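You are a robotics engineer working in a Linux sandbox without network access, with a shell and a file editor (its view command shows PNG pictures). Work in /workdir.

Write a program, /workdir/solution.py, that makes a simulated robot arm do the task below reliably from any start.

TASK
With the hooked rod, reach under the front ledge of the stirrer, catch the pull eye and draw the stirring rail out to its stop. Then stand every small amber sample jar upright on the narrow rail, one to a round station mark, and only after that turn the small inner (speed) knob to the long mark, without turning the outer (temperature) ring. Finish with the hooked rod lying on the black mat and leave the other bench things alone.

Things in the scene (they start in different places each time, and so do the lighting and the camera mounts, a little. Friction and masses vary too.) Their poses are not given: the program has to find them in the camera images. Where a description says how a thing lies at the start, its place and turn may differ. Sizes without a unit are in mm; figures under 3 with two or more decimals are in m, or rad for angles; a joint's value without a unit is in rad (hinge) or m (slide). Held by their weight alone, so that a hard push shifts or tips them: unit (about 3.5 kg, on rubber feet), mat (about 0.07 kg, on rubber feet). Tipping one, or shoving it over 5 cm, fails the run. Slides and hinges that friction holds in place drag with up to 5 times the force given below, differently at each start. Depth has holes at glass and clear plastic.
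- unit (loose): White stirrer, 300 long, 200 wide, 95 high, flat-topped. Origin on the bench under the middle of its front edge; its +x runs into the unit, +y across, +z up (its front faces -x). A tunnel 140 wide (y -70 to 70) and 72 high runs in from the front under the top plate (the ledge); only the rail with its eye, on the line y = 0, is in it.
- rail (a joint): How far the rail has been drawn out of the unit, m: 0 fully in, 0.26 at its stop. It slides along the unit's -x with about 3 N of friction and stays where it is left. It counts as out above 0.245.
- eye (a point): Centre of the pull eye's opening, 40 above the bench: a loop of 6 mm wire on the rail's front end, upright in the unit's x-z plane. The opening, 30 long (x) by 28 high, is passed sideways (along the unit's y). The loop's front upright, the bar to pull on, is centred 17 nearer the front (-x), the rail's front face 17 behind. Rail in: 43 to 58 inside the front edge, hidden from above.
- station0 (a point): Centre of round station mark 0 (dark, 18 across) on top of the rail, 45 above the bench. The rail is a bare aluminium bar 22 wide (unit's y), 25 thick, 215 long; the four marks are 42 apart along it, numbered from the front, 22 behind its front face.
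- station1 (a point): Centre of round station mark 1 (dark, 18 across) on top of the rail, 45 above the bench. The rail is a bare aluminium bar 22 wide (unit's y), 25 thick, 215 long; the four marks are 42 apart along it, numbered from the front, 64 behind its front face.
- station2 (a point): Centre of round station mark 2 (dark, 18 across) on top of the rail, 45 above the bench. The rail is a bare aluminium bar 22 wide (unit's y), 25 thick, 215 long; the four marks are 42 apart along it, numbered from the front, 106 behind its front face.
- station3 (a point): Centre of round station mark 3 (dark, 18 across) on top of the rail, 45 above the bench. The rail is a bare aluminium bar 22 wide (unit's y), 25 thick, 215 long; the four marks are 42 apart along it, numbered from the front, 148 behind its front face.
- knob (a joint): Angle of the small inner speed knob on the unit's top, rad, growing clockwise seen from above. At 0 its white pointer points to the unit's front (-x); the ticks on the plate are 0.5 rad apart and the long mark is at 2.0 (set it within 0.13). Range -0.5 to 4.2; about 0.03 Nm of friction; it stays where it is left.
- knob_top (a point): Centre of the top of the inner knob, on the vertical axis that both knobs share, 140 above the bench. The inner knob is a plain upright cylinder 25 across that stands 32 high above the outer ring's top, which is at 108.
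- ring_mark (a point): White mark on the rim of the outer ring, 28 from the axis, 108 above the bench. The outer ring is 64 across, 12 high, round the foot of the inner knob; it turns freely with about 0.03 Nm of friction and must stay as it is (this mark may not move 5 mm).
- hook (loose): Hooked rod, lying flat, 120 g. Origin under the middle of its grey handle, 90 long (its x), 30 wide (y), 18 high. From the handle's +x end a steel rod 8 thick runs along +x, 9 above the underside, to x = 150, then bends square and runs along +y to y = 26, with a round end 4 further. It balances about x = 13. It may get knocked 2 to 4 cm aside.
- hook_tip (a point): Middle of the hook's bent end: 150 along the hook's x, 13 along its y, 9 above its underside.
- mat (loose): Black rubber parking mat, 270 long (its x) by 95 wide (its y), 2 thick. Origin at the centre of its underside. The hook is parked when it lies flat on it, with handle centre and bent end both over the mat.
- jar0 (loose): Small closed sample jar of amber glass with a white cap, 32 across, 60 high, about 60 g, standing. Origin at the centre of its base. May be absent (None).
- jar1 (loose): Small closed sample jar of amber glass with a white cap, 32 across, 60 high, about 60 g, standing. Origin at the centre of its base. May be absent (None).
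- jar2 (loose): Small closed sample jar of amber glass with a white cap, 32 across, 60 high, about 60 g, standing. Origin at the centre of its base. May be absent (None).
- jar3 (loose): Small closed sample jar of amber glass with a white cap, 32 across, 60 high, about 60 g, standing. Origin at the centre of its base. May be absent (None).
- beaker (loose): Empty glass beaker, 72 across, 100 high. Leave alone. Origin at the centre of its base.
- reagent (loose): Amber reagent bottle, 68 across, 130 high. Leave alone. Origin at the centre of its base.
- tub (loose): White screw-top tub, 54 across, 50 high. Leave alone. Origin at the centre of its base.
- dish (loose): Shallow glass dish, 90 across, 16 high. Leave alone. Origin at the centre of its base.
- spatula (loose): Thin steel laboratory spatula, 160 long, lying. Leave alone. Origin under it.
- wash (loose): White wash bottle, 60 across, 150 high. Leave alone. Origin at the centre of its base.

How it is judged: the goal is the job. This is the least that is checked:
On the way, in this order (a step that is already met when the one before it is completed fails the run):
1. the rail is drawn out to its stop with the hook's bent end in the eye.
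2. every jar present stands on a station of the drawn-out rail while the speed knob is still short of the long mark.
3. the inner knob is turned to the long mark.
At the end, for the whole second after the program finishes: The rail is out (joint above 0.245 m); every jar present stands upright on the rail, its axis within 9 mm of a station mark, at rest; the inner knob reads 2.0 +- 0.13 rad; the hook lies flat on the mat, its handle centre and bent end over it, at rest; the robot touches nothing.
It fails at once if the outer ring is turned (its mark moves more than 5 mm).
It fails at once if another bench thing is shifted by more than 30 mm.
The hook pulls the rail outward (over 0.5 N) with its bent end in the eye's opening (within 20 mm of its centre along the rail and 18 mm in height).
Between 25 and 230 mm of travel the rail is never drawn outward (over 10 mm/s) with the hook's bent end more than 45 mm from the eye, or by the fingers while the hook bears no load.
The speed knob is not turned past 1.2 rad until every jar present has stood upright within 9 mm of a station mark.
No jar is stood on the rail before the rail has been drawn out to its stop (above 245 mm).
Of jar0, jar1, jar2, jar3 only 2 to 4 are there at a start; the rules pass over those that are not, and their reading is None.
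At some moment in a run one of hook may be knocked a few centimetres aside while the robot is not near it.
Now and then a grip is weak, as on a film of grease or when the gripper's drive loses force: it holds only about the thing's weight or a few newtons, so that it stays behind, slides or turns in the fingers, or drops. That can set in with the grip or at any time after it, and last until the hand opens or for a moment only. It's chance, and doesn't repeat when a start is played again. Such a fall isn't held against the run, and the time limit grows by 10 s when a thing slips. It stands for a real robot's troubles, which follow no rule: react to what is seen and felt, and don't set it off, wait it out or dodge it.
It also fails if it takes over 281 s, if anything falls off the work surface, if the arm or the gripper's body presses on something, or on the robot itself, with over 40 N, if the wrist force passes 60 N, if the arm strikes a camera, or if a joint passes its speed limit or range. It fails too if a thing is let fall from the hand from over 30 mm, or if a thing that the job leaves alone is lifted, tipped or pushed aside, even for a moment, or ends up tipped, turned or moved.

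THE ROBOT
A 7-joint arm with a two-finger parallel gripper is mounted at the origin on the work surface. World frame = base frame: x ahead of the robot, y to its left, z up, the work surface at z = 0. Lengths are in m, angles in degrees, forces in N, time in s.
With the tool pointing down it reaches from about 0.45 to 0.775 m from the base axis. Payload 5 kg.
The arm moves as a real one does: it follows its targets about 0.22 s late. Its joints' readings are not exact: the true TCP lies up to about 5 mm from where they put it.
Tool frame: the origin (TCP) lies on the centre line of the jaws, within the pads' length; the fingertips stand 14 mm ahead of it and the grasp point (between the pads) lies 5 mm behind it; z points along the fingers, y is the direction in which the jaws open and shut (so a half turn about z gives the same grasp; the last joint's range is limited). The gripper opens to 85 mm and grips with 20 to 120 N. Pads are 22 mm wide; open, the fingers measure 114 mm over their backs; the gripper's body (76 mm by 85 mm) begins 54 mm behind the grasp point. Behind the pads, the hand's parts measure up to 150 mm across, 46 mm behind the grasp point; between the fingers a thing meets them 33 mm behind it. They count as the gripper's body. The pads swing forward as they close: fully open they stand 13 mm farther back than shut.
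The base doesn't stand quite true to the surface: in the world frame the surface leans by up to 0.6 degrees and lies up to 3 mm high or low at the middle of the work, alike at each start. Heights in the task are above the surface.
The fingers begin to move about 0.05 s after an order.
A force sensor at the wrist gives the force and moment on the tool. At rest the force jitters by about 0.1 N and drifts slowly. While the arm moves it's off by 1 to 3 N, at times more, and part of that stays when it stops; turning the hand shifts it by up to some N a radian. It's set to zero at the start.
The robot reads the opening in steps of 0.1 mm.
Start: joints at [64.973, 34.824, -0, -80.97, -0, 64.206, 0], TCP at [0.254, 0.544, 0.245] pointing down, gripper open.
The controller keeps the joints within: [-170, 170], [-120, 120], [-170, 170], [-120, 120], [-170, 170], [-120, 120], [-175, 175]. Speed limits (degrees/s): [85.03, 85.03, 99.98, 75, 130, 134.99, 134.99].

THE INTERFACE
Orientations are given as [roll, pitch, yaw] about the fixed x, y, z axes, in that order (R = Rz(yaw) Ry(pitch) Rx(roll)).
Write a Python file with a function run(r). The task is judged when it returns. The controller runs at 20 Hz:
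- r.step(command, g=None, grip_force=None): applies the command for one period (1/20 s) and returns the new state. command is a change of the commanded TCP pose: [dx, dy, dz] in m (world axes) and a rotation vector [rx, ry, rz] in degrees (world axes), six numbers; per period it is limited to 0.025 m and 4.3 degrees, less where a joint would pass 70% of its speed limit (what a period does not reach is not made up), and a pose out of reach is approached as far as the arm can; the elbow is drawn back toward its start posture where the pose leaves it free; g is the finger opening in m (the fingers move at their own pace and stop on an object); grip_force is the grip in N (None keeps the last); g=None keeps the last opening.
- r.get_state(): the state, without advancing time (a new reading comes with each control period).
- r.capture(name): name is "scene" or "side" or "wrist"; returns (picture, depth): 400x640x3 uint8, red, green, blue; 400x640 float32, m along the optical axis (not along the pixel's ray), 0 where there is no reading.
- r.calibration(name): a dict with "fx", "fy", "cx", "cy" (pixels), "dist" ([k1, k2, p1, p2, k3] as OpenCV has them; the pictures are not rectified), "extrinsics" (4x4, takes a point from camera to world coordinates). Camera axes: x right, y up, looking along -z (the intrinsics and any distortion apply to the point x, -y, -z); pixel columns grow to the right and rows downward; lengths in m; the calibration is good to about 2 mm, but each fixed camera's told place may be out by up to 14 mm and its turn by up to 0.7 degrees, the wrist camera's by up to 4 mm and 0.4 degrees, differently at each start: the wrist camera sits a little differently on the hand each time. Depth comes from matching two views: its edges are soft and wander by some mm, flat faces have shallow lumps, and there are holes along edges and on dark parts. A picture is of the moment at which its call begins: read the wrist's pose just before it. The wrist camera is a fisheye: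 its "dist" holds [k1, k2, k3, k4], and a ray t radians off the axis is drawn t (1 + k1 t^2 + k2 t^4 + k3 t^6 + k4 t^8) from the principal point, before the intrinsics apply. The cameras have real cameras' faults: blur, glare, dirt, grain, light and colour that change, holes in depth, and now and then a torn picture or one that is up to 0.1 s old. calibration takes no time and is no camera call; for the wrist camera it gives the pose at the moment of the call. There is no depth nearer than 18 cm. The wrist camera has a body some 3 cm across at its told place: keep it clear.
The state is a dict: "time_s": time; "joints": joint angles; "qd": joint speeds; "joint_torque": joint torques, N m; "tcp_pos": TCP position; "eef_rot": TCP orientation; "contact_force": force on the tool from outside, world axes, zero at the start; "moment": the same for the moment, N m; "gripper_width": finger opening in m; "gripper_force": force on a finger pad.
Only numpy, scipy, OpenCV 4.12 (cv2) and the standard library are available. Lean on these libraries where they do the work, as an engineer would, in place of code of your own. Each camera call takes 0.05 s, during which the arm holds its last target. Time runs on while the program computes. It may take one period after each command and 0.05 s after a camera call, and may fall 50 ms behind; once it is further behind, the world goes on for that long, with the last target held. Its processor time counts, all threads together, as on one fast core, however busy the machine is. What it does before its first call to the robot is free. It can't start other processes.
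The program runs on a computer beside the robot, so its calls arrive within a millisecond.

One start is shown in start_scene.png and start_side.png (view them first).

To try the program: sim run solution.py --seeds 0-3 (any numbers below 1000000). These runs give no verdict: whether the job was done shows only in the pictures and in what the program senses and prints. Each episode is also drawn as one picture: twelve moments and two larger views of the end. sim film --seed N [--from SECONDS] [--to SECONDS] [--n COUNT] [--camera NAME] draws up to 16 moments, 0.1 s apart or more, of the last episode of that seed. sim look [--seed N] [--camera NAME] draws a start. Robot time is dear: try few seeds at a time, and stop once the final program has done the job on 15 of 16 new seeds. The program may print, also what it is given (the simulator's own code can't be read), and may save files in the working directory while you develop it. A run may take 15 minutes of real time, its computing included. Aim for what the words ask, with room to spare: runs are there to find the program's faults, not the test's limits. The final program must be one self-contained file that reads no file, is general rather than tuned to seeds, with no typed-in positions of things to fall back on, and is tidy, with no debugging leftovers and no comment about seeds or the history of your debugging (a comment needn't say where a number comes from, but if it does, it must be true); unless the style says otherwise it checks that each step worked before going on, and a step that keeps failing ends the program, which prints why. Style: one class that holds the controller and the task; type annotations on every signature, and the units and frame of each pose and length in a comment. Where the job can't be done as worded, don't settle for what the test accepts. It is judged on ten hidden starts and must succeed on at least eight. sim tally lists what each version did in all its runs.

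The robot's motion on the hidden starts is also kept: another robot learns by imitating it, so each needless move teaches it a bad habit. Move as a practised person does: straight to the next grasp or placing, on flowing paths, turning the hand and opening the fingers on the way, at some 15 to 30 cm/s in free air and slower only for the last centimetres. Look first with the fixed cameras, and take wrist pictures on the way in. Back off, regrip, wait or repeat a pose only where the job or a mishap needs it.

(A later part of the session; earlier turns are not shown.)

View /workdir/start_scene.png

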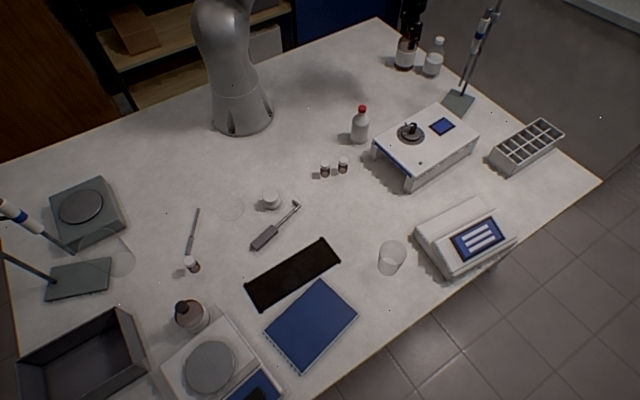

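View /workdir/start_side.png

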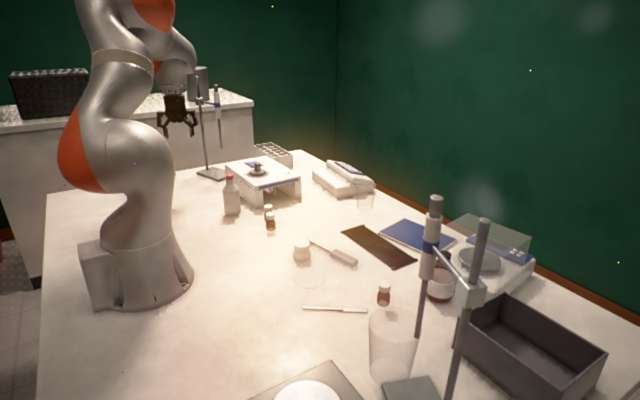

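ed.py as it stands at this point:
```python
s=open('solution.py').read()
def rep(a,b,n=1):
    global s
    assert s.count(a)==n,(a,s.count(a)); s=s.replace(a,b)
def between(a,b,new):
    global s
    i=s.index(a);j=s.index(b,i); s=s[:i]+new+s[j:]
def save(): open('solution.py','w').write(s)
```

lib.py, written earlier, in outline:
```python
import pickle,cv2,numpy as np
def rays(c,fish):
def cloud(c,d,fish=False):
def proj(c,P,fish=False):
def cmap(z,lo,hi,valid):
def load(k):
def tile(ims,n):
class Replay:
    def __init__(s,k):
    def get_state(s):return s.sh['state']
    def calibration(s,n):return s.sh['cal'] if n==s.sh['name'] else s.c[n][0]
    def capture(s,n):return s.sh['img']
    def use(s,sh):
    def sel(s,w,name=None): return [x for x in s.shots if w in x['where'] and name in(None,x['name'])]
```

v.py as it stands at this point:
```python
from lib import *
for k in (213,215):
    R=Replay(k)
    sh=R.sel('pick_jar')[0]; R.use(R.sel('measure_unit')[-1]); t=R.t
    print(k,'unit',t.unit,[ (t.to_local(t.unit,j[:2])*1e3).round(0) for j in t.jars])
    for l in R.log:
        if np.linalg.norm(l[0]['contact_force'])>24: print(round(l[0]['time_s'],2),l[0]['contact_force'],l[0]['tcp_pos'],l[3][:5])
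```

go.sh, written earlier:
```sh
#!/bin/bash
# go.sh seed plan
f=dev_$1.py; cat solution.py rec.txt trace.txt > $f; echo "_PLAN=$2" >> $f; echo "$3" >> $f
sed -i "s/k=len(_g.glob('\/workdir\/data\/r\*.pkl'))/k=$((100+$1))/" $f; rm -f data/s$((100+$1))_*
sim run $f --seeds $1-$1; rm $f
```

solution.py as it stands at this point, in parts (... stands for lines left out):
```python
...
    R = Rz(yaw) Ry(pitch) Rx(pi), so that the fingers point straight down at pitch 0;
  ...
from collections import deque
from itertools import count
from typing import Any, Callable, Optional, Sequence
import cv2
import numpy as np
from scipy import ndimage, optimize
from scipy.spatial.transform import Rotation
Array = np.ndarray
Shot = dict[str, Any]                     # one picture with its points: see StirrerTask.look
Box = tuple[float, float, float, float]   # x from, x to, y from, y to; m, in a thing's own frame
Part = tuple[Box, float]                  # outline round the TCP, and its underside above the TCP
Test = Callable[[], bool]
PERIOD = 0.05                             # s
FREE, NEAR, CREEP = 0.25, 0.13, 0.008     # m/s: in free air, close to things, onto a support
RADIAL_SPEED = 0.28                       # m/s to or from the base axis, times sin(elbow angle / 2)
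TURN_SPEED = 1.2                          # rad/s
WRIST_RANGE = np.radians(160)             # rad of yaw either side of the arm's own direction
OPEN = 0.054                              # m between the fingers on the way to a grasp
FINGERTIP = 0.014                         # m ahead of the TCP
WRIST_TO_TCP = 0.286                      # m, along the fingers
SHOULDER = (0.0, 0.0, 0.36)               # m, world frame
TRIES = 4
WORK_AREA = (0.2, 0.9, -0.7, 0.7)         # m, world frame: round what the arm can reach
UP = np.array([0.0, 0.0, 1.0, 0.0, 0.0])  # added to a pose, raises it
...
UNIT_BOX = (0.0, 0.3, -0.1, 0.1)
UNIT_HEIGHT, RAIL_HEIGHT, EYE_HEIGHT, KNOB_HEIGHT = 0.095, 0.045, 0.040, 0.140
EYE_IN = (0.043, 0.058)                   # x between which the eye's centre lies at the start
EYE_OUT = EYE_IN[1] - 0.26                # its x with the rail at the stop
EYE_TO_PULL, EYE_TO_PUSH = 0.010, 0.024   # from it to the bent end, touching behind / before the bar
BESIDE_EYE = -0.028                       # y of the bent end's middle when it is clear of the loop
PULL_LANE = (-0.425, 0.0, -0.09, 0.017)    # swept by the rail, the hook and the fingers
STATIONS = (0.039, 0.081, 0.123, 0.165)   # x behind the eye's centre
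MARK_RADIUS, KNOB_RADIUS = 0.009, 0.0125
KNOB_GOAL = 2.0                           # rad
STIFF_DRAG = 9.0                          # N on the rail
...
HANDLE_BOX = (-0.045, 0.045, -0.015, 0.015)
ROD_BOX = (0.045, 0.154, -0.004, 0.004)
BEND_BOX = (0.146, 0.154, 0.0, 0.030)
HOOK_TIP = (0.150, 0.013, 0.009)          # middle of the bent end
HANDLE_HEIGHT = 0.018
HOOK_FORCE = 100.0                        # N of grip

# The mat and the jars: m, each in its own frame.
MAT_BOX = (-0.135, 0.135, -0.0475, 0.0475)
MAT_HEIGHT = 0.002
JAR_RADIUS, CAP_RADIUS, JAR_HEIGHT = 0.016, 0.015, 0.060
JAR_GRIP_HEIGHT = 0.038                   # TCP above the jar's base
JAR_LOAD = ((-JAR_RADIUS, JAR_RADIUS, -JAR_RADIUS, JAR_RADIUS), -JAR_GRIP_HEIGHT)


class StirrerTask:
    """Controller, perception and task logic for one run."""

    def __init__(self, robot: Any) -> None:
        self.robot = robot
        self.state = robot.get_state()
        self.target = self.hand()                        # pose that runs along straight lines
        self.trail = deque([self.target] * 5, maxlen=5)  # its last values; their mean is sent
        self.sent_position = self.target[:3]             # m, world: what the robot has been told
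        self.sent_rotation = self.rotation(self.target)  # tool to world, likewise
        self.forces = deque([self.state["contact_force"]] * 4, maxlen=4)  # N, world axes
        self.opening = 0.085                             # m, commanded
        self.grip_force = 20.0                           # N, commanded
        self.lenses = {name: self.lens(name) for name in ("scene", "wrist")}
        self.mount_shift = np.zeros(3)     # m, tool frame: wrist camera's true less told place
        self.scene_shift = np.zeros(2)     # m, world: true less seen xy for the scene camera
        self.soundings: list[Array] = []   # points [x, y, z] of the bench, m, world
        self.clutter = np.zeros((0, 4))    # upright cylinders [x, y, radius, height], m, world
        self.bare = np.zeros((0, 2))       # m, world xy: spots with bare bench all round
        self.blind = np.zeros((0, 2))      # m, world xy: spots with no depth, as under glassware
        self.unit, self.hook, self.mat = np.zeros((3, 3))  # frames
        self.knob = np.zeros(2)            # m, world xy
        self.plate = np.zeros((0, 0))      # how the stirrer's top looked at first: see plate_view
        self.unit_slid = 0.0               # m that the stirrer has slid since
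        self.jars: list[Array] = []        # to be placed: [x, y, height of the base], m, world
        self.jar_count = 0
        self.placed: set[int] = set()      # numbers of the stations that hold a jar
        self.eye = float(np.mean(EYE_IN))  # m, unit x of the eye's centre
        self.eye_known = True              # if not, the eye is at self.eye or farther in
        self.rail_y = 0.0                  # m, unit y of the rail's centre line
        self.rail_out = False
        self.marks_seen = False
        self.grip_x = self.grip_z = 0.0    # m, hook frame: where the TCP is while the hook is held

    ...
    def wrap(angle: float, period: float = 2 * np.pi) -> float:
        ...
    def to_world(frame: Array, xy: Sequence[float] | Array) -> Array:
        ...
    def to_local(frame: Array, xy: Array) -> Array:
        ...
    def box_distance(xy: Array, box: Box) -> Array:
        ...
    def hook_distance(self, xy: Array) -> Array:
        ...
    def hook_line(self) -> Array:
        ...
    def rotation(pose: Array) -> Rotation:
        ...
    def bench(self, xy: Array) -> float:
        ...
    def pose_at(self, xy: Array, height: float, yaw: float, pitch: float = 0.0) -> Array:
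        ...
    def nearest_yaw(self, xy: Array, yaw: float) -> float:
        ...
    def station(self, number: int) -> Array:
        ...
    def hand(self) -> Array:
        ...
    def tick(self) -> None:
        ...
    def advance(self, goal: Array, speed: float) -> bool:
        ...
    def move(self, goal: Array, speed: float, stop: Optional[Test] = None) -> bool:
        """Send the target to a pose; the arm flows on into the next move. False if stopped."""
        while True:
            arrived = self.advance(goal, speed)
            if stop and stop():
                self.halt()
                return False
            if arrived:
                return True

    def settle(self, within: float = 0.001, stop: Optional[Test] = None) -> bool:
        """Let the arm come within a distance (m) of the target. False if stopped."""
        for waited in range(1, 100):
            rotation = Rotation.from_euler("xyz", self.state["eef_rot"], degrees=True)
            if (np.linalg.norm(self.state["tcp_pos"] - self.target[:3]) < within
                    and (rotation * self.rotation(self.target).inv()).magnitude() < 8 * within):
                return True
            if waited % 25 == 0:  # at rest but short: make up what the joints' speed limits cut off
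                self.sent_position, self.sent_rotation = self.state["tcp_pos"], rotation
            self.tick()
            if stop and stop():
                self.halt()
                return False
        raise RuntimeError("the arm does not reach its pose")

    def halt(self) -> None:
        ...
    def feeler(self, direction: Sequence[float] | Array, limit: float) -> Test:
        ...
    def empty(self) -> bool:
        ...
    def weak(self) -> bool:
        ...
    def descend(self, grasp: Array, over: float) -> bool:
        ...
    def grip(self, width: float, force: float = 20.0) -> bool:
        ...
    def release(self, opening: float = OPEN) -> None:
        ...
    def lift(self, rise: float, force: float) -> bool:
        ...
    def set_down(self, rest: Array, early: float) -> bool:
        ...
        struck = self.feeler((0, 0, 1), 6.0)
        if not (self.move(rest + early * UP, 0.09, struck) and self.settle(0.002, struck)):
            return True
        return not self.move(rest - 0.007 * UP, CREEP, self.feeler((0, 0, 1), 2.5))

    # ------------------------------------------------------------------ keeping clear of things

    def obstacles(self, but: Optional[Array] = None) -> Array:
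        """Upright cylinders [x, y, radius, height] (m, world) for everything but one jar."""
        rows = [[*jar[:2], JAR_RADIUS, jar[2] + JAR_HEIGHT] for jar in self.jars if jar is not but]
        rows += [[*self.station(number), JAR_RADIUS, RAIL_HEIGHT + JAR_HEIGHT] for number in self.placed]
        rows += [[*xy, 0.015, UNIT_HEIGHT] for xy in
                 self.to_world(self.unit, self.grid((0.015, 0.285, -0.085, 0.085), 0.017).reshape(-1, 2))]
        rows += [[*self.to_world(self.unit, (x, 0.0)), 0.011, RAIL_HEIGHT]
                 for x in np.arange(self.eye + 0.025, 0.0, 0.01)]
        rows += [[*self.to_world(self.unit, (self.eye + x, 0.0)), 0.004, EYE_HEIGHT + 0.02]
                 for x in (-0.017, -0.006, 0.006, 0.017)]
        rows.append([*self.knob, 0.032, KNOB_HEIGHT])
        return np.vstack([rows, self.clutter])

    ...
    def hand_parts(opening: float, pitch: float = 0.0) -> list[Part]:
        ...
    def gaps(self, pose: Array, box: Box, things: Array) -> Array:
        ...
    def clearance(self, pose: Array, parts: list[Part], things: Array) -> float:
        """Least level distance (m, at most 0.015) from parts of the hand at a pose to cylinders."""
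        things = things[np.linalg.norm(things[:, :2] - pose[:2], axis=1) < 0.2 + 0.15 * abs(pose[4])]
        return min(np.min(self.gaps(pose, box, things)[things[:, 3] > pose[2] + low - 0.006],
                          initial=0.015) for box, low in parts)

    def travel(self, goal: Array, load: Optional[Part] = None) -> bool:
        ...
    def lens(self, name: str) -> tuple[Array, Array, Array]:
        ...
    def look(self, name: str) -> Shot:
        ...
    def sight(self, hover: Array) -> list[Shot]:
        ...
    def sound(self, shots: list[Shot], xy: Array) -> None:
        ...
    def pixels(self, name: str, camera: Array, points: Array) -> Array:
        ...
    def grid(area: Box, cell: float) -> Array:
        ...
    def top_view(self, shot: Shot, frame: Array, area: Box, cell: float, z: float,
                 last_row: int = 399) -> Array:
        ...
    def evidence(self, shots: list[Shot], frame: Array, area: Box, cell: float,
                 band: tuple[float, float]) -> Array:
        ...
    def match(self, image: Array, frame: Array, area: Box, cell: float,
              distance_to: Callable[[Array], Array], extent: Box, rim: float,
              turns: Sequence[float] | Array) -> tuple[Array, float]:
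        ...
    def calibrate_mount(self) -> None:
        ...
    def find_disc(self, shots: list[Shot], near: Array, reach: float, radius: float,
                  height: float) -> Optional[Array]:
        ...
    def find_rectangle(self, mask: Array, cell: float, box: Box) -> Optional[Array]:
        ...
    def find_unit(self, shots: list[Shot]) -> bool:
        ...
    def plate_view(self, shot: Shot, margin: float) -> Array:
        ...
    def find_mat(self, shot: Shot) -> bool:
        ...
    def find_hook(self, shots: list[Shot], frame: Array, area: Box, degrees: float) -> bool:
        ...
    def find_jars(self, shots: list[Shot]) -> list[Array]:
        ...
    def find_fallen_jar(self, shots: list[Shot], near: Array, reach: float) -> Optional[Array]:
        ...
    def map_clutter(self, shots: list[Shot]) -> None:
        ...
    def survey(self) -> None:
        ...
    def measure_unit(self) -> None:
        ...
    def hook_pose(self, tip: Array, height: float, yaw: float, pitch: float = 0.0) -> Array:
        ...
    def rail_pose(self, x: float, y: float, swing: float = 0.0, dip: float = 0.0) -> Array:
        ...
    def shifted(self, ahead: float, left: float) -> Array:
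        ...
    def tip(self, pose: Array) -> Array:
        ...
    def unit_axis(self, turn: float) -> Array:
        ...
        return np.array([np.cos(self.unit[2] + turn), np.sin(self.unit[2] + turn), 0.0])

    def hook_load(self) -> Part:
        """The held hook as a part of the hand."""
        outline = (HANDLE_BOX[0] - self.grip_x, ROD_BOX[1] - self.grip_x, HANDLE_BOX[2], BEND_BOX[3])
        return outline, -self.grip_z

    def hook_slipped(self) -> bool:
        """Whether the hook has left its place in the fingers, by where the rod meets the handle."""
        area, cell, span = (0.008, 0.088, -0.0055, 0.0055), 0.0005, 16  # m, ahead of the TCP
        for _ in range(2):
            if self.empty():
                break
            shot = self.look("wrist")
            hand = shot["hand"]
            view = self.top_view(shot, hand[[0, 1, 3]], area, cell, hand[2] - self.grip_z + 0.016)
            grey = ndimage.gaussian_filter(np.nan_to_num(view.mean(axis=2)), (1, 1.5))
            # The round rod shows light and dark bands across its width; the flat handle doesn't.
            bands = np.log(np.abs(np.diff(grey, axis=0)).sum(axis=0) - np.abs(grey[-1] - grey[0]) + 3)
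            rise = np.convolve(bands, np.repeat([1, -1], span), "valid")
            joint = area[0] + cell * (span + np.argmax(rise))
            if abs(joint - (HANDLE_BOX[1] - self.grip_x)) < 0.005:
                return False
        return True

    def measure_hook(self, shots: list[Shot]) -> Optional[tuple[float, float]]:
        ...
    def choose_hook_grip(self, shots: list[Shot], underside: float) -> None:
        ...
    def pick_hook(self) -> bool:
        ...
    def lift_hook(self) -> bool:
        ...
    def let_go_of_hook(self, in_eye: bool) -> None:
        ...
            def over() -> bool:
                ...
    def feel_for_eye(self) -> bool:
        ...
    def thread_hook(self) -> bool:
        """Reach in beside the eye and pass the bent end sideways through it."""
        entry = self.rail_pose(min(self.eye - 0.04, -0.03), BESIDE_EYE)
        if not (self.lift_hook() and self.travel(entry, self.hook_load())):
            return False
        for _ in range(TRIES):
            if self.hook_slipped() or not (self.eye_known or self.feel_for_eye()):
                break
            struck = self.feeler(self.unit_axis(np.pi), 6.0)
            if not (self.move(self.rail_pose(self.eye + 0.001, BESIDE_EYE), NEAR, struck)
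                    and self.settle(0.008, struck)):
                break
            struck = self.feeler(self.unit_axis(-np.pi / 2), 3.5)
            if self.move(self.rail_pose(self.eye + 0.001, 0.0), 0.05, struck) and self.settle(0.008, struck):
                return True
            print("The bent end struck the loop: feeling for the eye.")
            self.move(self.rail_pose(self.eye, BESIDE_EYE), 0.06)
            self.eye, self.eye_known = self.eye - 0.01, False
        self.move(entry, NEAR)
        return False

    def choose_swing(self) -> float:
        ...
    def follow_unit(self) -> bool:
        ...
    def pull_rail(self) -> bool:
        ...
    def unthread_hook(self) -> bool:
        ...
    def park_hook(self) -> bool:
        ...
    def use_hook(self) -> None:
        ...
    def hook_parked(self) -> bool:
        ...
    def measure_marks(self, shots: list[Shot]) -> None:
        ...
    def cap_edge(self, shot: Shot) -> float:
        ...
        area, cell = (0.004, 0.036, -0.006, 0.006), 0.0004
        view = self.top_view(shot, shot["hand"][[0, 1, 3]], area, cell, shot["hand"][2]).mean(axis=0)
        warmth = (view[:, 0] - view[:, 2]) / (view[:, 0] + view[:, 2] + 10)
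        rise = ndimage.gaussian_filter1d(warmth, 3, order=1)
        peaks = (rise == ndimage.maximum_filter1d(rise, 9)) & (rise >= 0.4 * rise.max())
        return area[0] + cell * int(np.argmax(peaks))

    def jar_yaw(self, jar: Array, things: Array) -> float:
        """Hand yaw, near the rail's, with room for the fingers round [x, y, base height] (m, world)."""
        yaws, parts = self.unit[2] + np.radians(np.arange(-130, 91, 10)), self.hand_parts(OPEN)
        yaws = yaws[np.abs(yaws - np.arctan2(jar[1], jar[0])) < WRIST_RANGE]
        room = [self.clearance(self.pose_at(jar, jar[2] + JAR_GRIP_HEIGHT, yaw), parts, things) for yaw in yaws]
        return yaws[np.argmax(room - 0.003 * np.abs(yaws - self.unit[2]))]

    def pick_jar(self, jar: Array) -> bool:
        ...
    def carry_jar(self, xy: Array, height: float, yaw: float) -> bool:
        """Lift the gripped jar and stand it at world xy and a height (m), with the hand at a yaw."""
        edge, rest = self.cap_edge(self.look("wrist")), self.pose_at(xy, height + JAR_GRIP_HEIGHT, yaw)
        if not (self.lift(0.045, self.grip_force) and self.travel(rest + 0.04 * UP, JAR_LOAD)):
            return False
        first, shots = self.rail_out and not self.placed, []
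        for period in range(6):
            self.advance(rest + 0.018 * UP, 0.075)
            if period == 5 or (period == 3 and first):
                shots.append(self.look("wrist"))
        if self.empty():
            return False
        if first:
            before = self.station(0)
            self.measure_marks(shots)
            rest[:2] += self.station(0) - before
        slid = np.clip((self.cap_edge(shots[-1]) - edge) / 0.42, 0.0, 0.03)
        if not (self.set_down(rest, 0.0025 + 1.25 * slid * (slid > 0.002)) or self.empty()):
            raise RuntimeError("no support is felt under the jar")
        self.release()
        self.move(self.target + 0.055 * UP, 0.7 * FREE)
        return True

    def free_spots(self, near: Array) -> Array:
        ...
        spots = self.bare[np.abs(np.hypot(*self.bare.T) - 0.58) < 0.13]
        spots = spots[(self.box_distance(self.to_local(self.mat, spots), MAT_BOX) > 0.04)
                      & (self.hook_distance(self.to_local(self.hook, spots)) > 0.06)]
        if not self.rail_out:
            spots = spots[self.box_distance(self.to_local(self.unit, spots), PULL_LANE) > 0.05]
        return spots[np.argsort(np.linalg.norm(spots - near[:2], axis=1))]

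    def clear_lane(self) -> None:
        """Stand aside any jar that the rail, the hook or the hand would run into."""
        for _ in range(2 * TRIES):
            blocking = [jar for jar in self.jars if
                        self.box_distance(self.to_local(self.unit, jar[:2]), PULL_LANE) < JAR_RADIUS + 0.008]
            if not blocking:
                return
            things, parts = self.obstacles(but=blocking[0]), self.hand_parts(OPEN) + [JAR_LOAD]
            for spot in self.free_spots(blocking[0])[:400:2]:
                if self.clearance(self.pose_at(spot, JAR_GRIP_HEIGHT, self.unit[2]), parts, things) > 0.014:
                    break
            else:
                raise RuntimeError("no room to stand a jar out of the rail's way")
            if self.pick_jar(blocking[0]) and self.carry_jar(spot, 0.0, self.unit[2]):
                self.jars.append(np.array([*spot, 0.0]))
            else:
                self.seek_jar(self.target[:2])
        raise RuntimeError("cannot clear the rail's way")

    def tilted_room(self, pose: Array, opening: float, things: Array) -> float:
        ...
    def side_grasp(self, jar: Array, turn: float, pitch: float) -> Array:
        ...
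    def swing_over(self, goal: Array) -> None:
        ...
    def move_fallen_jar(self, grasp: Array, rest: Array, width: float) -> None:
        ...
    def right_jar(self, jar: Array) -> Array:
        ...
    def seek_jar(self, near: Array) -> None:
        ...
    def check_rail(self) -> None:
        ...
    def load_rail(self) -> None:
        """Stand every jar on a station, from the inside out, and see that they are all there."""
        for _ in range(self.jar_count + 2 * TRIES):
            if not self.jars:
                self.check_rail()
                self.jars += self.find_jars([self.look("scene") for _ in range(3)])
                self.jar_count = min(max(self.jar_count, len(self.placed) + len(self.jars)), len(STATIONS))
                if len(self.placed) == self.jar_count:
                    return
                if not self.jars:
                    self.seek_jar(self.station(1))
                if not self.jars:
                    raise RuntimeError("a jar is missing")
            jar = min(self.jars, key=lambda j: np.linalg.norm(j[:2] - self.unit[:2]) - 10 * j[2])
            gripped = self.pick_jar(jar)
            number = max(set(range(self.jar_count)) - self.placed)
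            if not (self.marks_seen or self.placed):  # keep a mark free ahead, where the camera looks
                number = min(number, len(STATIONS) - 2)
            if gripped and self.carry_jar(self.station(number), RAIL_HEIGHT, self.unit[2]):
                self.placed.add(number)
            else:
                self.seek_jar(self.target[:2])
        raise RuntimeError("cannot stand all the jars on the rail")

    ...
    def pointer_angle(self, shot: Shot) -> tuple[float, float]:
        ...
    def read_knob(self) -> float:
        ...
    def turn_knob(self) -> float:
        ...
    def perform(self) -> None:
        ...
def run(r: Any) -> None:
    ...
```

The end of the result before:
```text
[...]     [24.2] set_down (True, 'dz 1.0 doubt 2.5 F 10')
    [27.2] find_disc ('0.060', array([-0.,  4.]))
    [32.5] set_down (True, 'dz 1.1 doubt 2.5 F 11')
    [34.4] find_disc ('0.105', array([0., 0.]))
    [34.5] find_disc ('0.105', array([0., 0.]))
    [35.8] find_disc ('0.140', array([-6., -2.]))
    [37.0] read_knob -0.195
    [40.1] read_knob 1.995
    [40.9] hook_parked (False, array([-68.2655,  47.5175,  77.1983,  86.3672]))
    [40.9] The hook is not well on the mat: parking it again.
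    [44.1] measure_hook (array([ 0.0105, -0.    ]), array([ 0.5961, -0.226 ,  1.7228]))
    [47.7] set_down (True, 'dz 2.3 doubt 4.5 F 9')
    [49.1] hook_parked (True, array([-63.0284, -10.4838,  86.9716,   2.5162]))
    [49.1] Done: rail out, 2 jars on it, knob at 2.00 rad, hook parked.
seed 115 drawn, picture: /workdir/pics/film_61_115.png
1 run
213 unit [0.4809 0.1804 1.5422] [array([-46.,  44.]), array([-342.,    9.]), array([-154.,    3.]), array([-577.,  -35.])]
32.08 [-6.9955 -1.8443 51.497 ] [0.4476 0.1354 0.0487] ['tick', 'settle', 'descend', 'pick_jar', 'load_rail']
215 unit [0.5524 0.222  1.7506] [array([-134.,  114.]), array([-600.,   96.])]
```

```bash
cd /workdir && cp solution.py v22.txt && cat > e1.py <<'EOF'
from ed import *
between('JAR_GRIP_HEIGHT = ','\n\nclass ','''JAR_GRIPS = ((0.038, OPEN), (0.052, OPEN), (0.052, 0.044))  # TCP above the base, opening; best first
''')
rep("self.grip_x = self.grip_z = 0.0    # m, hook frame: where the TCP is while the hook is held",
    "self.grip_x = self.grip_z = 0.0    # m, in the held thing's frame: where the TCP is")
between('    def obstacles(','        rows.append([*self.knob','''    def obstacles(self, but: Optional[Array] = None, later: bool = False) -> Array:
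        """Upright cylinders [x, y, radius, height] (m, world) for everything but one jar: as things
        stand now, or later, with the rail out and loaded."""
        eye, taken = (EYE_OUT, range(self.jar_count)) if later else (self.eye, self.placed)
        rows = [[*jar[:2], JAR_RADIUS, jar[2] + JAR_HEIGHT] for jar in self.jars if jar is not but]
        rows += [[*self.to_world(self.unit, (eye + STATIONS[number], self.rail_y)), JAR_RADIUS,
                  RAIL_HEIGHT + JAR_HEIGHT] for number in taken]
        rows += [[*xy, 0.015, UNIT_HEIGHT] for xy in
                 self.to_world(self.unit, self.grid((0.015, 0.285, -0.085, 0.085), 0.017).reshape(-1, 2))]
        rows += [[*self.to_world(self.unit, (x, 0.0)), 0.011, RAIL_HEIGHT]
                 for x in np.arange(eye + 0.025, 0.0, 0.01)]
        rows += [[*self.to_world(self.unit, (eye + x, 0.0)), 0.004, EYE_HEIGHT + 0.02]
                 for x in (-0.017, -0.006, 0.006, 0.017)]
''')
between('    def jar_yaw(','        if not (self.lift(0.045','''    def choose_jar_grip(self, jar: Array, things: Array) -> tuple[float, float, float, float]:
        """How to grip a jar at [x, y, base height] (m, world) among cylinders: the room (m) left round
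        the hand, its yaw (near the rail's), the TCP's height above the base (m), and the opening (m)."""
        turns = np.radians(sorted(range(-130, 91, 10), key=abs))
        yaws = [yaw for yaw in self.unit[2] + turns if abs(yaw - np.arctan2(jar[1], jar[0])) < WRIST_RANGE]
        choices = []
        for height, opening in JAR_GRIPS:
            parts = self.hand_parts(opening)
            for yaw in yaws:
                room = self.clearance(self.pose_at(jar, jar[2] + height, yaw), parts, things)
                choices.append((room, yaw, height, opening))
                if room > 0.014:
                    break
            best = max(choices, key=lambda choice: choice[0] - 0.003 * abs(choice[1] - self.unit[2]))
            if best[0] > 0.008:
                break
        return best

    def pick_jar(self, jar: Array) -> bool:
        """Grip the jar that stands near [x, y, base height] (m, world), and strike it off the list."""
        things = self.obstacles(but=jar)
        _, yaw, self.grip_z, self.opening = self.choose_jar_grip(jar, things)
        shots = self.sight(self.pose_at(jar, jar[2] + 0.165, yaw))
        self.jars = [other for other in self.jars if other is not jar]
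        if (xy := self.find_disc(shots, jar, 0.025, CAP_RADIUS, jar[2] + JAR_HEIGHT)) is None:
            return False
        self.sound(shots, xy)
        grasp = self.pose_at(xy, jar[2] + self.grip_z, yaw)
        if self.clearance(grasp, self.hand_parts(self.opening), things) < 0.004:
            room, yaw, self.grip_z, self.opening = self.choose_jar_grip(np.array([*xy, jar[2]]), things)
            if room < -0.005:
                raise RuntimeError("a jar stands where the hand cannot get at it")
            grasp = self.pose_at(xy, jar[2] + self.grip_z, yaw)
            self.move(grasp + 0.07 * UP, NEAR)
            self.settle(0.004)
        self.advance(grasp + 0.06 * UP, NEAR)
        if self.rail_out and not self.marks_seen:
            self.measure_marks(shots[1:])
        return self.descend(grasp, 0.06) and self.grip(2 * JAR_RADIUS)

    def carry_jar(self, xy: Array, height: float, yaw: float) -> bool:
        """Lift the gripped jar and stand it at world xy and a height (m), with the hand at a yaw."""
        edge, rest = self.cap_edge(self.look("wrist")), self.pose_at(xy, height + self.grip_z, yaw)
        load = (-JAR_RADIUS, JAR_RADIUS, -JAR_RADIUS, JAR_RADIUS), -self.grip_z
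''')
rep('rest + 0.04 * UP, JAR_LOAD)','rest + 0.04 * UP, load)')
between('    def clear_lane(','                self.jars.append(np.array([*spot','''    def in_the_way(self, jar: Array) -> bool:
        """Whether the rail, the hook or the hand would run into a jar at [x, y, 0] (m, world),
        or the drawn-out rail would leave no room to grip it."""
        xy = self.to_local(self.unit, jar[:2])
        if self.box_distance(xy, PULL_LANE) < JAR_RADIUS + 0.008:
            return True
        return (self.box_distance(xy, (EYE_OUT, 0.0, 0.0, 0.0)) < 0.1
                and self.choose_jar_grip(jar, self.obstacles(but=jar, later=True))[0] < 0.005)

    def clear_lane(self) -> None:
        """Stand aside any jar that is in the way of drawing the rail out."""
        for _ in range(2 * TRIES):
            if not (blocking := [jar for jar in self.jars if self.in_the_way(jar)]):
                return
            jar = min(blocking, key=lambda j: np.linalg.norm(j[:2] - self.target[:2]))
            things, parts = self.obstacles(but=jar, later=True), self.hand_parts(OPEN)
            for spot in self.free_spots(jar)[::2]:
                if self.clearance(self.pose_at(spot, JAR_GRIPS[0][0], self.unit[2]), parts, things) > 0.014:
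                    break
            else:
                raise RuntimeError("no room to stand a jar out of the rail's way")
            if self.pick_jar(jar) and self.carry_jar(spot, 0.0, self.unit[2]):
''')
rep('''            return False
        self.set_down(rest, 0.0045)
''','''            return False
        self.grip_force = 20.0  # so that the handle gives, should it touch early
        self.set_down(rest, 0.0045)
''')
save()
EOF
python3 e1.py; grep -n "JAR_GRIP_H\|JAR_LOAD" solution.py; python3 -m pyflakes solution.py; cat > v.py <<'EOF'
from lib import *
import solution as S,time
R=Replay(213)
sv=[R.use(x) for x in R.sel('survey')]; t=R.t; t.survey=None
R.use(R.sel('pick_jar')[0]); t.clutter=np.zeros((0,4)); t.jars=[]
for y in np.arange(0.12,0.029,-0.01):
    print('%4d'%(y*1e3),end=' ')
    for x in np.arange(-0.24,-0.02,0.02):
        j=np.array([*t.to_world(t.unit,(x,y)),0]); t0=time.time()
        r=t.choose_jar_grip(j,t.obstacles(later=True)); r0=t.choose_jar_grip(j,t.obstacles())
        print('%3d/%2d%s%4d|'%(r[0]*1e3,r0[0]*1e3,'abc'[S.JAR_GRIPS.index(r[2:])],np.degrees(r[1]-t.unit[2])),end='')
    print(round(time.time()-t0,3))
EOF
python3 v.py
```

```text
 120  15/15a   0| 15/15a   0| 15/15a   0| 15/15a   0| 15/15a   0| 15/15a   0| 15/15a   0| 15/15a   0| 15/15a   0| 15/15a   0|  9/ 9a -29|0.016
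 110  15/15a   0| 15/15a   0| 15/15a   0| 15/15a   0| 15/15a   0| 15/15a   0| 15/15a   0| 15/15a   0| 15/15a   0| 15/15a   0| 15/15b   0|0.019
 100  15/15a   0| 15/15a   0| 15/15a   0| 15/15a  10| 13/15a   0| 15/15a  10| 13/15a   0| 14/15a -10| 13/15a   0| 15/15a -10| 13/15b   0|0.017
  90  15/15a   0| 15/15a   0| 15/15a -10| 14/15a -29| 13/15a -40| 15/15a -50| 15/15a -59| 15/15a -50| 15/15a -59| 15/15b -50| 11/15b -29|0.026
  80  15/15a   0| 15/15a   0| 15/15a -29| 15/15a -50| 15/15a -70| 15/15a -80| 15/15a -80| 15/15a -80| 12/15a -59|  6/15b -50|  4/15c -29|0.038
  70  14/15a -10| 14/15a -29| 15/15a -50| 14/15a -70| 13/15a -90| 12/15a -90| 13/15a -90| 13/15a -90|  9/15a -90| -1/15a -50| -4/15c -29|0.031
  60  15/15a -20| 15/15a -40| 13/15a -59|  5/15a -70|  3/15a -90|  2/15a -90|  3/15a -90|  3/15a -90|  3/15a -90| -5/15c  49| -8/15b  29|0.032
  50  14/15a -20| 15/15a -50|  5/15b -50| -4/15a -70| -7/15a -90| -6/15a -90| -7/15a -90| -6/15a -90| -6/15a -90| -8/15c -90|-16/15a -20|0.032
  40  15/15a -29|  9/15a -50| -2/15c -40|-13/15a -59|-16/15a -90|-20/15a   0|-16/15a -90|-20/15a   0|-17/15a -80|-20/15a   0|-21/15c -59|0.027
  30  14/15a -50|  4/15b -40| -9/15c -40|-22/15a -59|-27/15a  70|-26/15a -59|-26/15a -90|-27/15a -20|-27/15a -80|-26/15a  59|-27/15a -70|0.031
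```

```bash
cd /workdir && cat > e1.py <<'EOF'
from ed import *
rep("(0.052, OPEN), (0.052, 0.044))","(0.054, OPEN), (0.054, 0.044))")
rep('''        return min(np.min(self.gaps(pose, box, things)[things[:, 3] > pose[2] + low - 0.006],
                          initial=0.015) for box, low in parts)''','''        height = pose[2] - self.bench(pose)
        return min(np.min(self.gaps(pose, box, things)[things[:, 3] > height + low - 0.006], initial=0.015)
                   for box, low in parts)''')
rep('''later: bool = False) -> Array:
        """Upright cylinders [x, y, radius, height] (m, world) for everything but one jar: as things
        stand now, or later, with the rail out and loaded."""
        eye, taken = (EYE_OUT, range(self.jar_count)) if later else (self.eye, self.placed)
''','''loaded: Optional[int] = None) -> Array:
        """Upright cylinders [x, y, radius, height] (m, world) for everything but one jar: as things
        stand now, or as they will with the rail out and loaded with a number of jars."""
        eye, taken = (self.eye, self.placed) if loaded is None else (EYE_OUT, range(loaded))
''')
rep('''        return (self.box_distance(xy, (EYE_OUT, 0.0, 0.0, 0.0)) < 0.1
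                and self.choose_jar_grip(jar, self.obstacles(but=jar, later=True))[0] < 0.005)
''','''        if self.box_distance(xy, (EYE_OUT, 0.0, 0.0, 0.0)) > 0.1:
            return False
        things = self.obstacles(but=jar, loaded=0 if jar is self.next_jar() else self.jar_count)
        return self.choose_jar_grip(jar, things)[0] < 0.005
''')
rep('self.obstacles(but=jar, later=True), self.hand','self.obstacles(but=jar, loaded=self.jar_count), self.hand')
rep('''    def in_the_way(''','''    def next_jar(self) -> Array:
        """The listed jar to place next: one that is astray on the rail, or the nearest to the stirrer."""
        return min(self.jars, key=lambda jar: np.linalg.norm(jar[:2] - self.unit[:2]) - 10 * jar[2])

    def in_the_way(''')
rep('''            jar = min(self.jars, key=lambda j: np.linalg.norm(j[:2] - self.unit[:2]) - 10 * j[2])
            gripped = self.pick_jar(jar)
''','''            gripped = self.pick_jar(self.next_jar())
''')
save()
EOF
python3 e1.py; sed -i 's/later=True/loaded=4/' v.py; python3 v.py; cat >> trace.txt <<'EOF'
_wrap('choose_jar_grip',lambda t,a,x,p:((t.to_local(t.unit,a[0][:2])*1e3).round(0),np.array(x)-[0,t.unit[2],0,0]))
EOF
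X='
JAR_GRIPS=JAR_GRIPS[2:]'
(./go.sh 113 "[]" > o4 2>&1 &  ./go.sh 115 "[]" "$X" > o5 2>&1 & wait); cat o4 o5; sim tally | tail -3
```

```text
 120  15/15a   0| 15/15a   0| 15/15a   0| 15/15a   0| 15/15a   0| 15/15a   0| 15/15a   0| 15/15a   0| 15/15a   0| 15/15a   0|  9/ 9a -29|0.015
 110  15/15a   0| 15/15a   0| 15/15a   0| 15/15a   0| 15/15a   0| 15/15a   0| 15/15a   0| 15/15a   0| 15/15a   0| 15/15a   0| 15/15b   0|0.015
 100  15/15a   0| 15/15a   0| 15/15a   0| 15/15a  10| 13/15a   0| 15/15a  10| 13/15a   0| 14/15a -10| 13/15a   0| 15/15a -10| 13/15b   0|0.016
  90  15/15a   0| 15/15a   0| 15/15a -10| 14/15a -29| 13/15a -40| 15/15a -50| 15/15a -59| 15/15a -50| 15/15a -59| 15/15b -50| 11/15b -29|0.027
  80  15/15a   0| 15/15a   0| 15/15a -29| 15/15a -50| 15/15a -70| 15/15a -80| 15/15a -80| 15/15a -80| 12/15a -59|  9/15b -50|  4/15c -29|0.032
  70  14/15a -10| 14/15a -29| 15/15a -50| 14/15a -70| 13/15a -90| 12/15a -90| 13/15a -90| 13/15a -90|  9/15a -90|  1/15b -50| -4/15c -29|0.036
  60  15/15a -20| 15/15a -40| 13/15a -59| 15/15b -40| 14/15b -59| 15/15b -80| 15/15b -80| 15/15b -90|  9/15b -90| -4/15c -50| -8/15b  29|0.034
  50  14/15a -20| 15/15a -50| 15/15b -59| 14/15b -59| 13/15b -90| 14/15b -90| 13/15b -90| 14/15b -90|  9/15b -90| -8/15c  70|-13/15b  29|0.038
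  40  15/15a -29|  9/15a -50| 14/15b -70|  7/15c -59|  4/15b -90|  4/15b -90|  4/15b -90|  4/15b -90|  4/15b -90| -8/15c -90|-17/15c  40|0.037
  30  14/15a -50| 11/15b -70|  4/15b -70| -1/15c -59| -5/15b -90| -6/15b -90| -5/15b -90| -6/15b -90| -5/15b -90| -8/15c -90|-18/15c -29|0.034
seed 113: ran (72.5 s, 0.15 s of it while the program computed)
  peaks (forces smoothed over 0.04 s; joint_speed as a share of its limit): {'wrist_N': 22.99, 'joint_speed': 0.59}
  printed:
    saving 213
    [0.3] survey (4, array([-2.7256, -0.8817, -0.3661]))
    [3.0] choose_jar_grip (array([-46.,  44.]), array([-0.0038,  0.    ,  0.054 ,  0.044 ]))
    [3.0] choose_jar_grip (array([-154.,    3.]), array([0.015, 0.   , 0.038, 0.054]))
    [3.9] find_disc ('0.060', array([-3.,  5.]))
    [8.0] set_down (True, 'dz 1.5 doubt 2.5 F 16')
    [8.5] choose_jar_grip (array([-46.,  44.]), array([-0.0038,  0.    ,  0.054 ,  0.044 ]))
    [8.5] choose_jar_grip (array([-46.,  44.]), array([0.015, 0.   , 0.054, 0.054]))
    [10.1] find_disc ('0.060', array([-2.,  4.]))
    [14.2] set_down (True, 'dz 1.3 doubt 2.5 F 18')
    [14.8] choose_jar_grip (array([-342.,    9.]), array([0.015, 0.   , 0.038, 0.054]))
    [16.6] find_disc ('0.060', array([-3.,  7.]))
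    [20.7] set_down (True, 'dz 0.7 doubt 2.5 F 19')
    [22.6] measure_hook (array([ 0.009, -0.   ]), array([ 0.5703, -0.1841,  1.4573]))
    [30.9] pull_rail (True, 'eye -208.0', 'drag 5.6', 'peak 18.2')
    [33.8] set_down (True, 'dz 0.6 doubt 4.5 F 21')
    [34.4] choose_jar_grip (array([ -52., -145.]), array([0.015, 0.   , 0.038, 0.054]))
    [36.4] find_disc ('0.060', array([ 1., -1.]))
    [36.5] measure_marks (True, array([4.5, 0.5]))
    [39.5] measure_marks (True, array([0., 0.]))
    [40.8] set_down (True, 'dz 0.4 doubt 2.5 F 22')
    [41.2] choose_jar_grip (array([-148., -147.]), array([0.015, 0.   , 0.038, 0.054]))
    [42.6] find_disc ('0.060', array([ 0., -1.]))
    [46.9] set_down (True, 'dz 0.7 doubt 2.5 F 15')
    [47.4] choose_jar_grip (array([-474.,   35.]), array([0.015, 0.   , 0.038, 0.054]))
    [49.6] find_disc ('0.060', array([ 0., -1.]))
    [51.4] The grip gave way: gripping anew.
    [55.2] set_down (True, 'dz 0.7 doubt 2.5 F 19')
    [55.7] choose_jar_grip (array([-577.,  -35.]), array([0.015, 0.   , 0.038, 0.054]))
    [58.1] find_disc ('0.060', array([-6.,  9.]))
    [63.4] set_down (True, 'dz 0.3 doubt 2.5 F 16')
    [65.3] find_disc ('0.105', array([ 0., -1.]))
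    [65.3] find_disc ('0.105', array([ 0., -1.]))
    [65.4] find_disc ('0.105', array([0., 0.]))
    [65.5] find_disc ('0.105', array([0., 0.]))
    [66.8] find_disc ('0.140', array([-5., -1.]))
    [68.0] read_knob 0.623
    [70.3] read_knob 2.025
    [71.2] hook_parked (True, array([-54.9834, -10.4794,  95.0166,   2.5206]))
    [71.2] Done: rail out, 4 jars on it, knob at 2.03 rad, hook parked.
seed 113 drawn, picture: /workdir/pics/film_63_113.png
1 run
seed 115: ran (50.4 s, 0.15 s of it while the program computed)
  peaks (forces smoothed over 0.04 s; joint_speed as a share of its limit): {'wrist_N': 24.38, 'joint_speed': 0.55}
  printed:
    saving 215
    [0.3] survey (2, array([-0.6587, -0.4605, -4.9787]))
    [4.5] measure_hook (array([ 0.009, -0.   ]), array([ 0.5759, -0.1467,  1.5708]))
    [9.9] follow_unit (False, '0.0', array([-2.1, 11.4, -0.5]))
    [10.6] follow_unit (False, '0.0', array([-2.8, 12.7,  3.4]))
    [11.2] follow_unit (False, '0.0', array([-3.7, 12.2,  3.3]))
    [11.8] follow_unit (False, '0.0', array([-4.1, 12.4,  4. ]))
    [12.5] follow_unit (False, '0.0', array([-4.9, 11.7,  4.9]))
    [13.2] follow_unit (False, '0.0', array([-5.5, 12. ,  4.1]))
    [13.8] follow_unit (False, '0.0', array([-5.4, 11.1,  3.2]))
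    [14.8] follow_unit (False, '0.0', array([-3.3, 16.8,  2.9]))
    [14.8] pull_rail (True, 'eye -206.4', 'drag 12.2', 'peak 17.1')
    [17.4] set_down (True, 'dz 1.8 doubt 4.5 F 23')
    [17.9] choose_jar_grip (array([-134.,  114.]), array([0.015, 0.   , 0.054, 0.044]))
    [20.1] find_disc ('0.060', array([1., 5.]))
    [20.1] measure_marks (True, array([ 2. , -0.5]))
    [21.6] The grip gave way: gripping anew.
    [23.4] measure_marks (True, array([-0.5, -0.5]))
    [24.6] set_down (True, 'dz 1.2 doubt 2.5 F 15')
    [25.1] choose_jar_grip (array([-600.,   96.]), array([0.015, 0.   , 0.054, 0.044]))
    [27.6] find_disc ('0.060', array([-0.,  4.]))
    [32.6] set_down (True, 'dz 1.1 doubt 2.5 F 12')
    [34.3] find_disc ('0.105', array([0., 0.]))
    [34.4] find_disc ('0.105', array([0., 1.]))
    [35.8] find_disc ('0.140', array([-6., -2.]))
    [37.0] read_knob -0.195
    [40.0] read_knob 1.995
    [40.9] hook_parked (False, array([-68.2629,  47.502 ,  77.2009,  86.3518]))
    [40.9] The hook is not well on the mat: parking it again.
    [44.1] measure_hook (array([ 0.0105, -0.    ]), array([ 0.596 , -0.225 ,  1.7228]))
    [47.7] set_down (True, 'dz 2.3 doubt 4.5 F 8')
    [49.1] hook_parked (True, array([-63.0209, -10.4817,  86.9791,   2.5183]))
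    [49.1] Done: rail out, 2 jars on it, knob at 2.00 rad, hook parked.
seed 115 drawn, picture: /workdir/pics/film_62_115.png
1 run
version 25, dev_115.py: 1 runs, on seeds 115; peak wrist force 24 N, highest fall 0 mm, largest shift of a thing to be left alone 3 mm
version 26, dev_113.py: 1 runs, on seeds 113; peak wrist force 23 N, highest fall 0 mm, largest shift of a thing to be left alone 1 mm
The program as it stands hasn't run.
```

```bash
cd /workdir && cat > v.py <<'EOF'
from lib import *
from scipy import ndimage
import glob
for k in (213,215):
    R=Replay(k); out=[]
    for sh in R.sel('hook_slipped'):
        shot=R.use(sh); self=R.t
        area, cell, span = (0.008, 0.088, -0.0055, 0.0055), 0.0005, 16
        hand = shot["hand"]
        view = self.top_view(shot, hand[[0, 1, 3]], area, cell, hand[2] - self.grip_z + 0.016)
        grey = ndimage.gaussian_filter(np.nan_to_num(view.mean(axis=2)), (1, 1.5))
        bands = np.log(np.abs(np.diff(grey, axis=0)).sum(axis=0) - np.abs(grey[-1] - grey[0]) + 3)
        rise = np.convolve(bands, np.repeat([1, -1], span), "valid")
        joint = area[0] + cell * (span + np.argmax(rise))
        out.append(joint-(0.045-self.grip_x))
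    print(k,np.array(out)*1e3)
    S=R.sel('pick_hook','wrist')[:3]
    for sh in S:
        s=R.use(sh); r=R.t.measure_hook([s]); print(R.t.hook, sh['state']['tcp_pos'])
    L=[l for l in R.log if 'pull_rail' in l[3]][-14:]
    R.use(R.sel('hook_slipped')[-1]); t=R.t
    for l in L:
        t.state=l[0]; print('(%.1f %.1f)'%(t.tip(t.hand())[0]*1e3,l[0]['contact_force']@t.unit_axis(0)),end='')
    print()
EOF
python3 v.py
```

```text
213 [3.  3.  2.5 3.  3.  2.5 2.5 3.  3.  3.  3.  3. ]
[ 0.5705 -0.1811  1.4573] [ 0.5601 -0.1815  0.1584]
[ 0.5702 -0.1807  1.4573] [ 0.573  -0.1682  0.1606]
[ 0.5703 -0.1841  1.4573] [ 0.577  -0.1638  0.1547]
(-197.9 4.5)(-203.0 4.3)(-204.7 5.0)(-206.1 4.8)(-207.4 5.1)(-208.6 5.0)(-209.9 5.0)(-211.1 5.2)(-212.4 5.1)(-213.6 5.6)(-214.9 5.6)(-216.1 5.5)(-217.4 10.7)(-218.0 18.2)
215 [0.  0.  0.  0.  0.5 0.5 0.5 0.5 0.5 0.5 0.5 0.5 0.5 0.5 0.5 0.5 0.5 0.5]
[ 0.5759 -0.1467  1.5708] [ 0.577  -0.1042  0.1751]
[ 0.5759 -0.1467  1.5708] [ 0.5791 -0.1209  0.1663]
[ 0.5759 -0.1467  1.5708] [ 0.5797 -0.126   0.1568]
(-202.0 11.8)(-202.9 12.3)(-203.8 12.0)(-204.8 11.9)(-205.8 12.6)(-208.1 12.1)(-209.0 12.2)(-209.9 12.2)(-211.0 12.4)(-212.0 12.2)(-213.2 12.5)(-214.4 12.5)(-215.4 16.9)(-216.4 17.1)
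```

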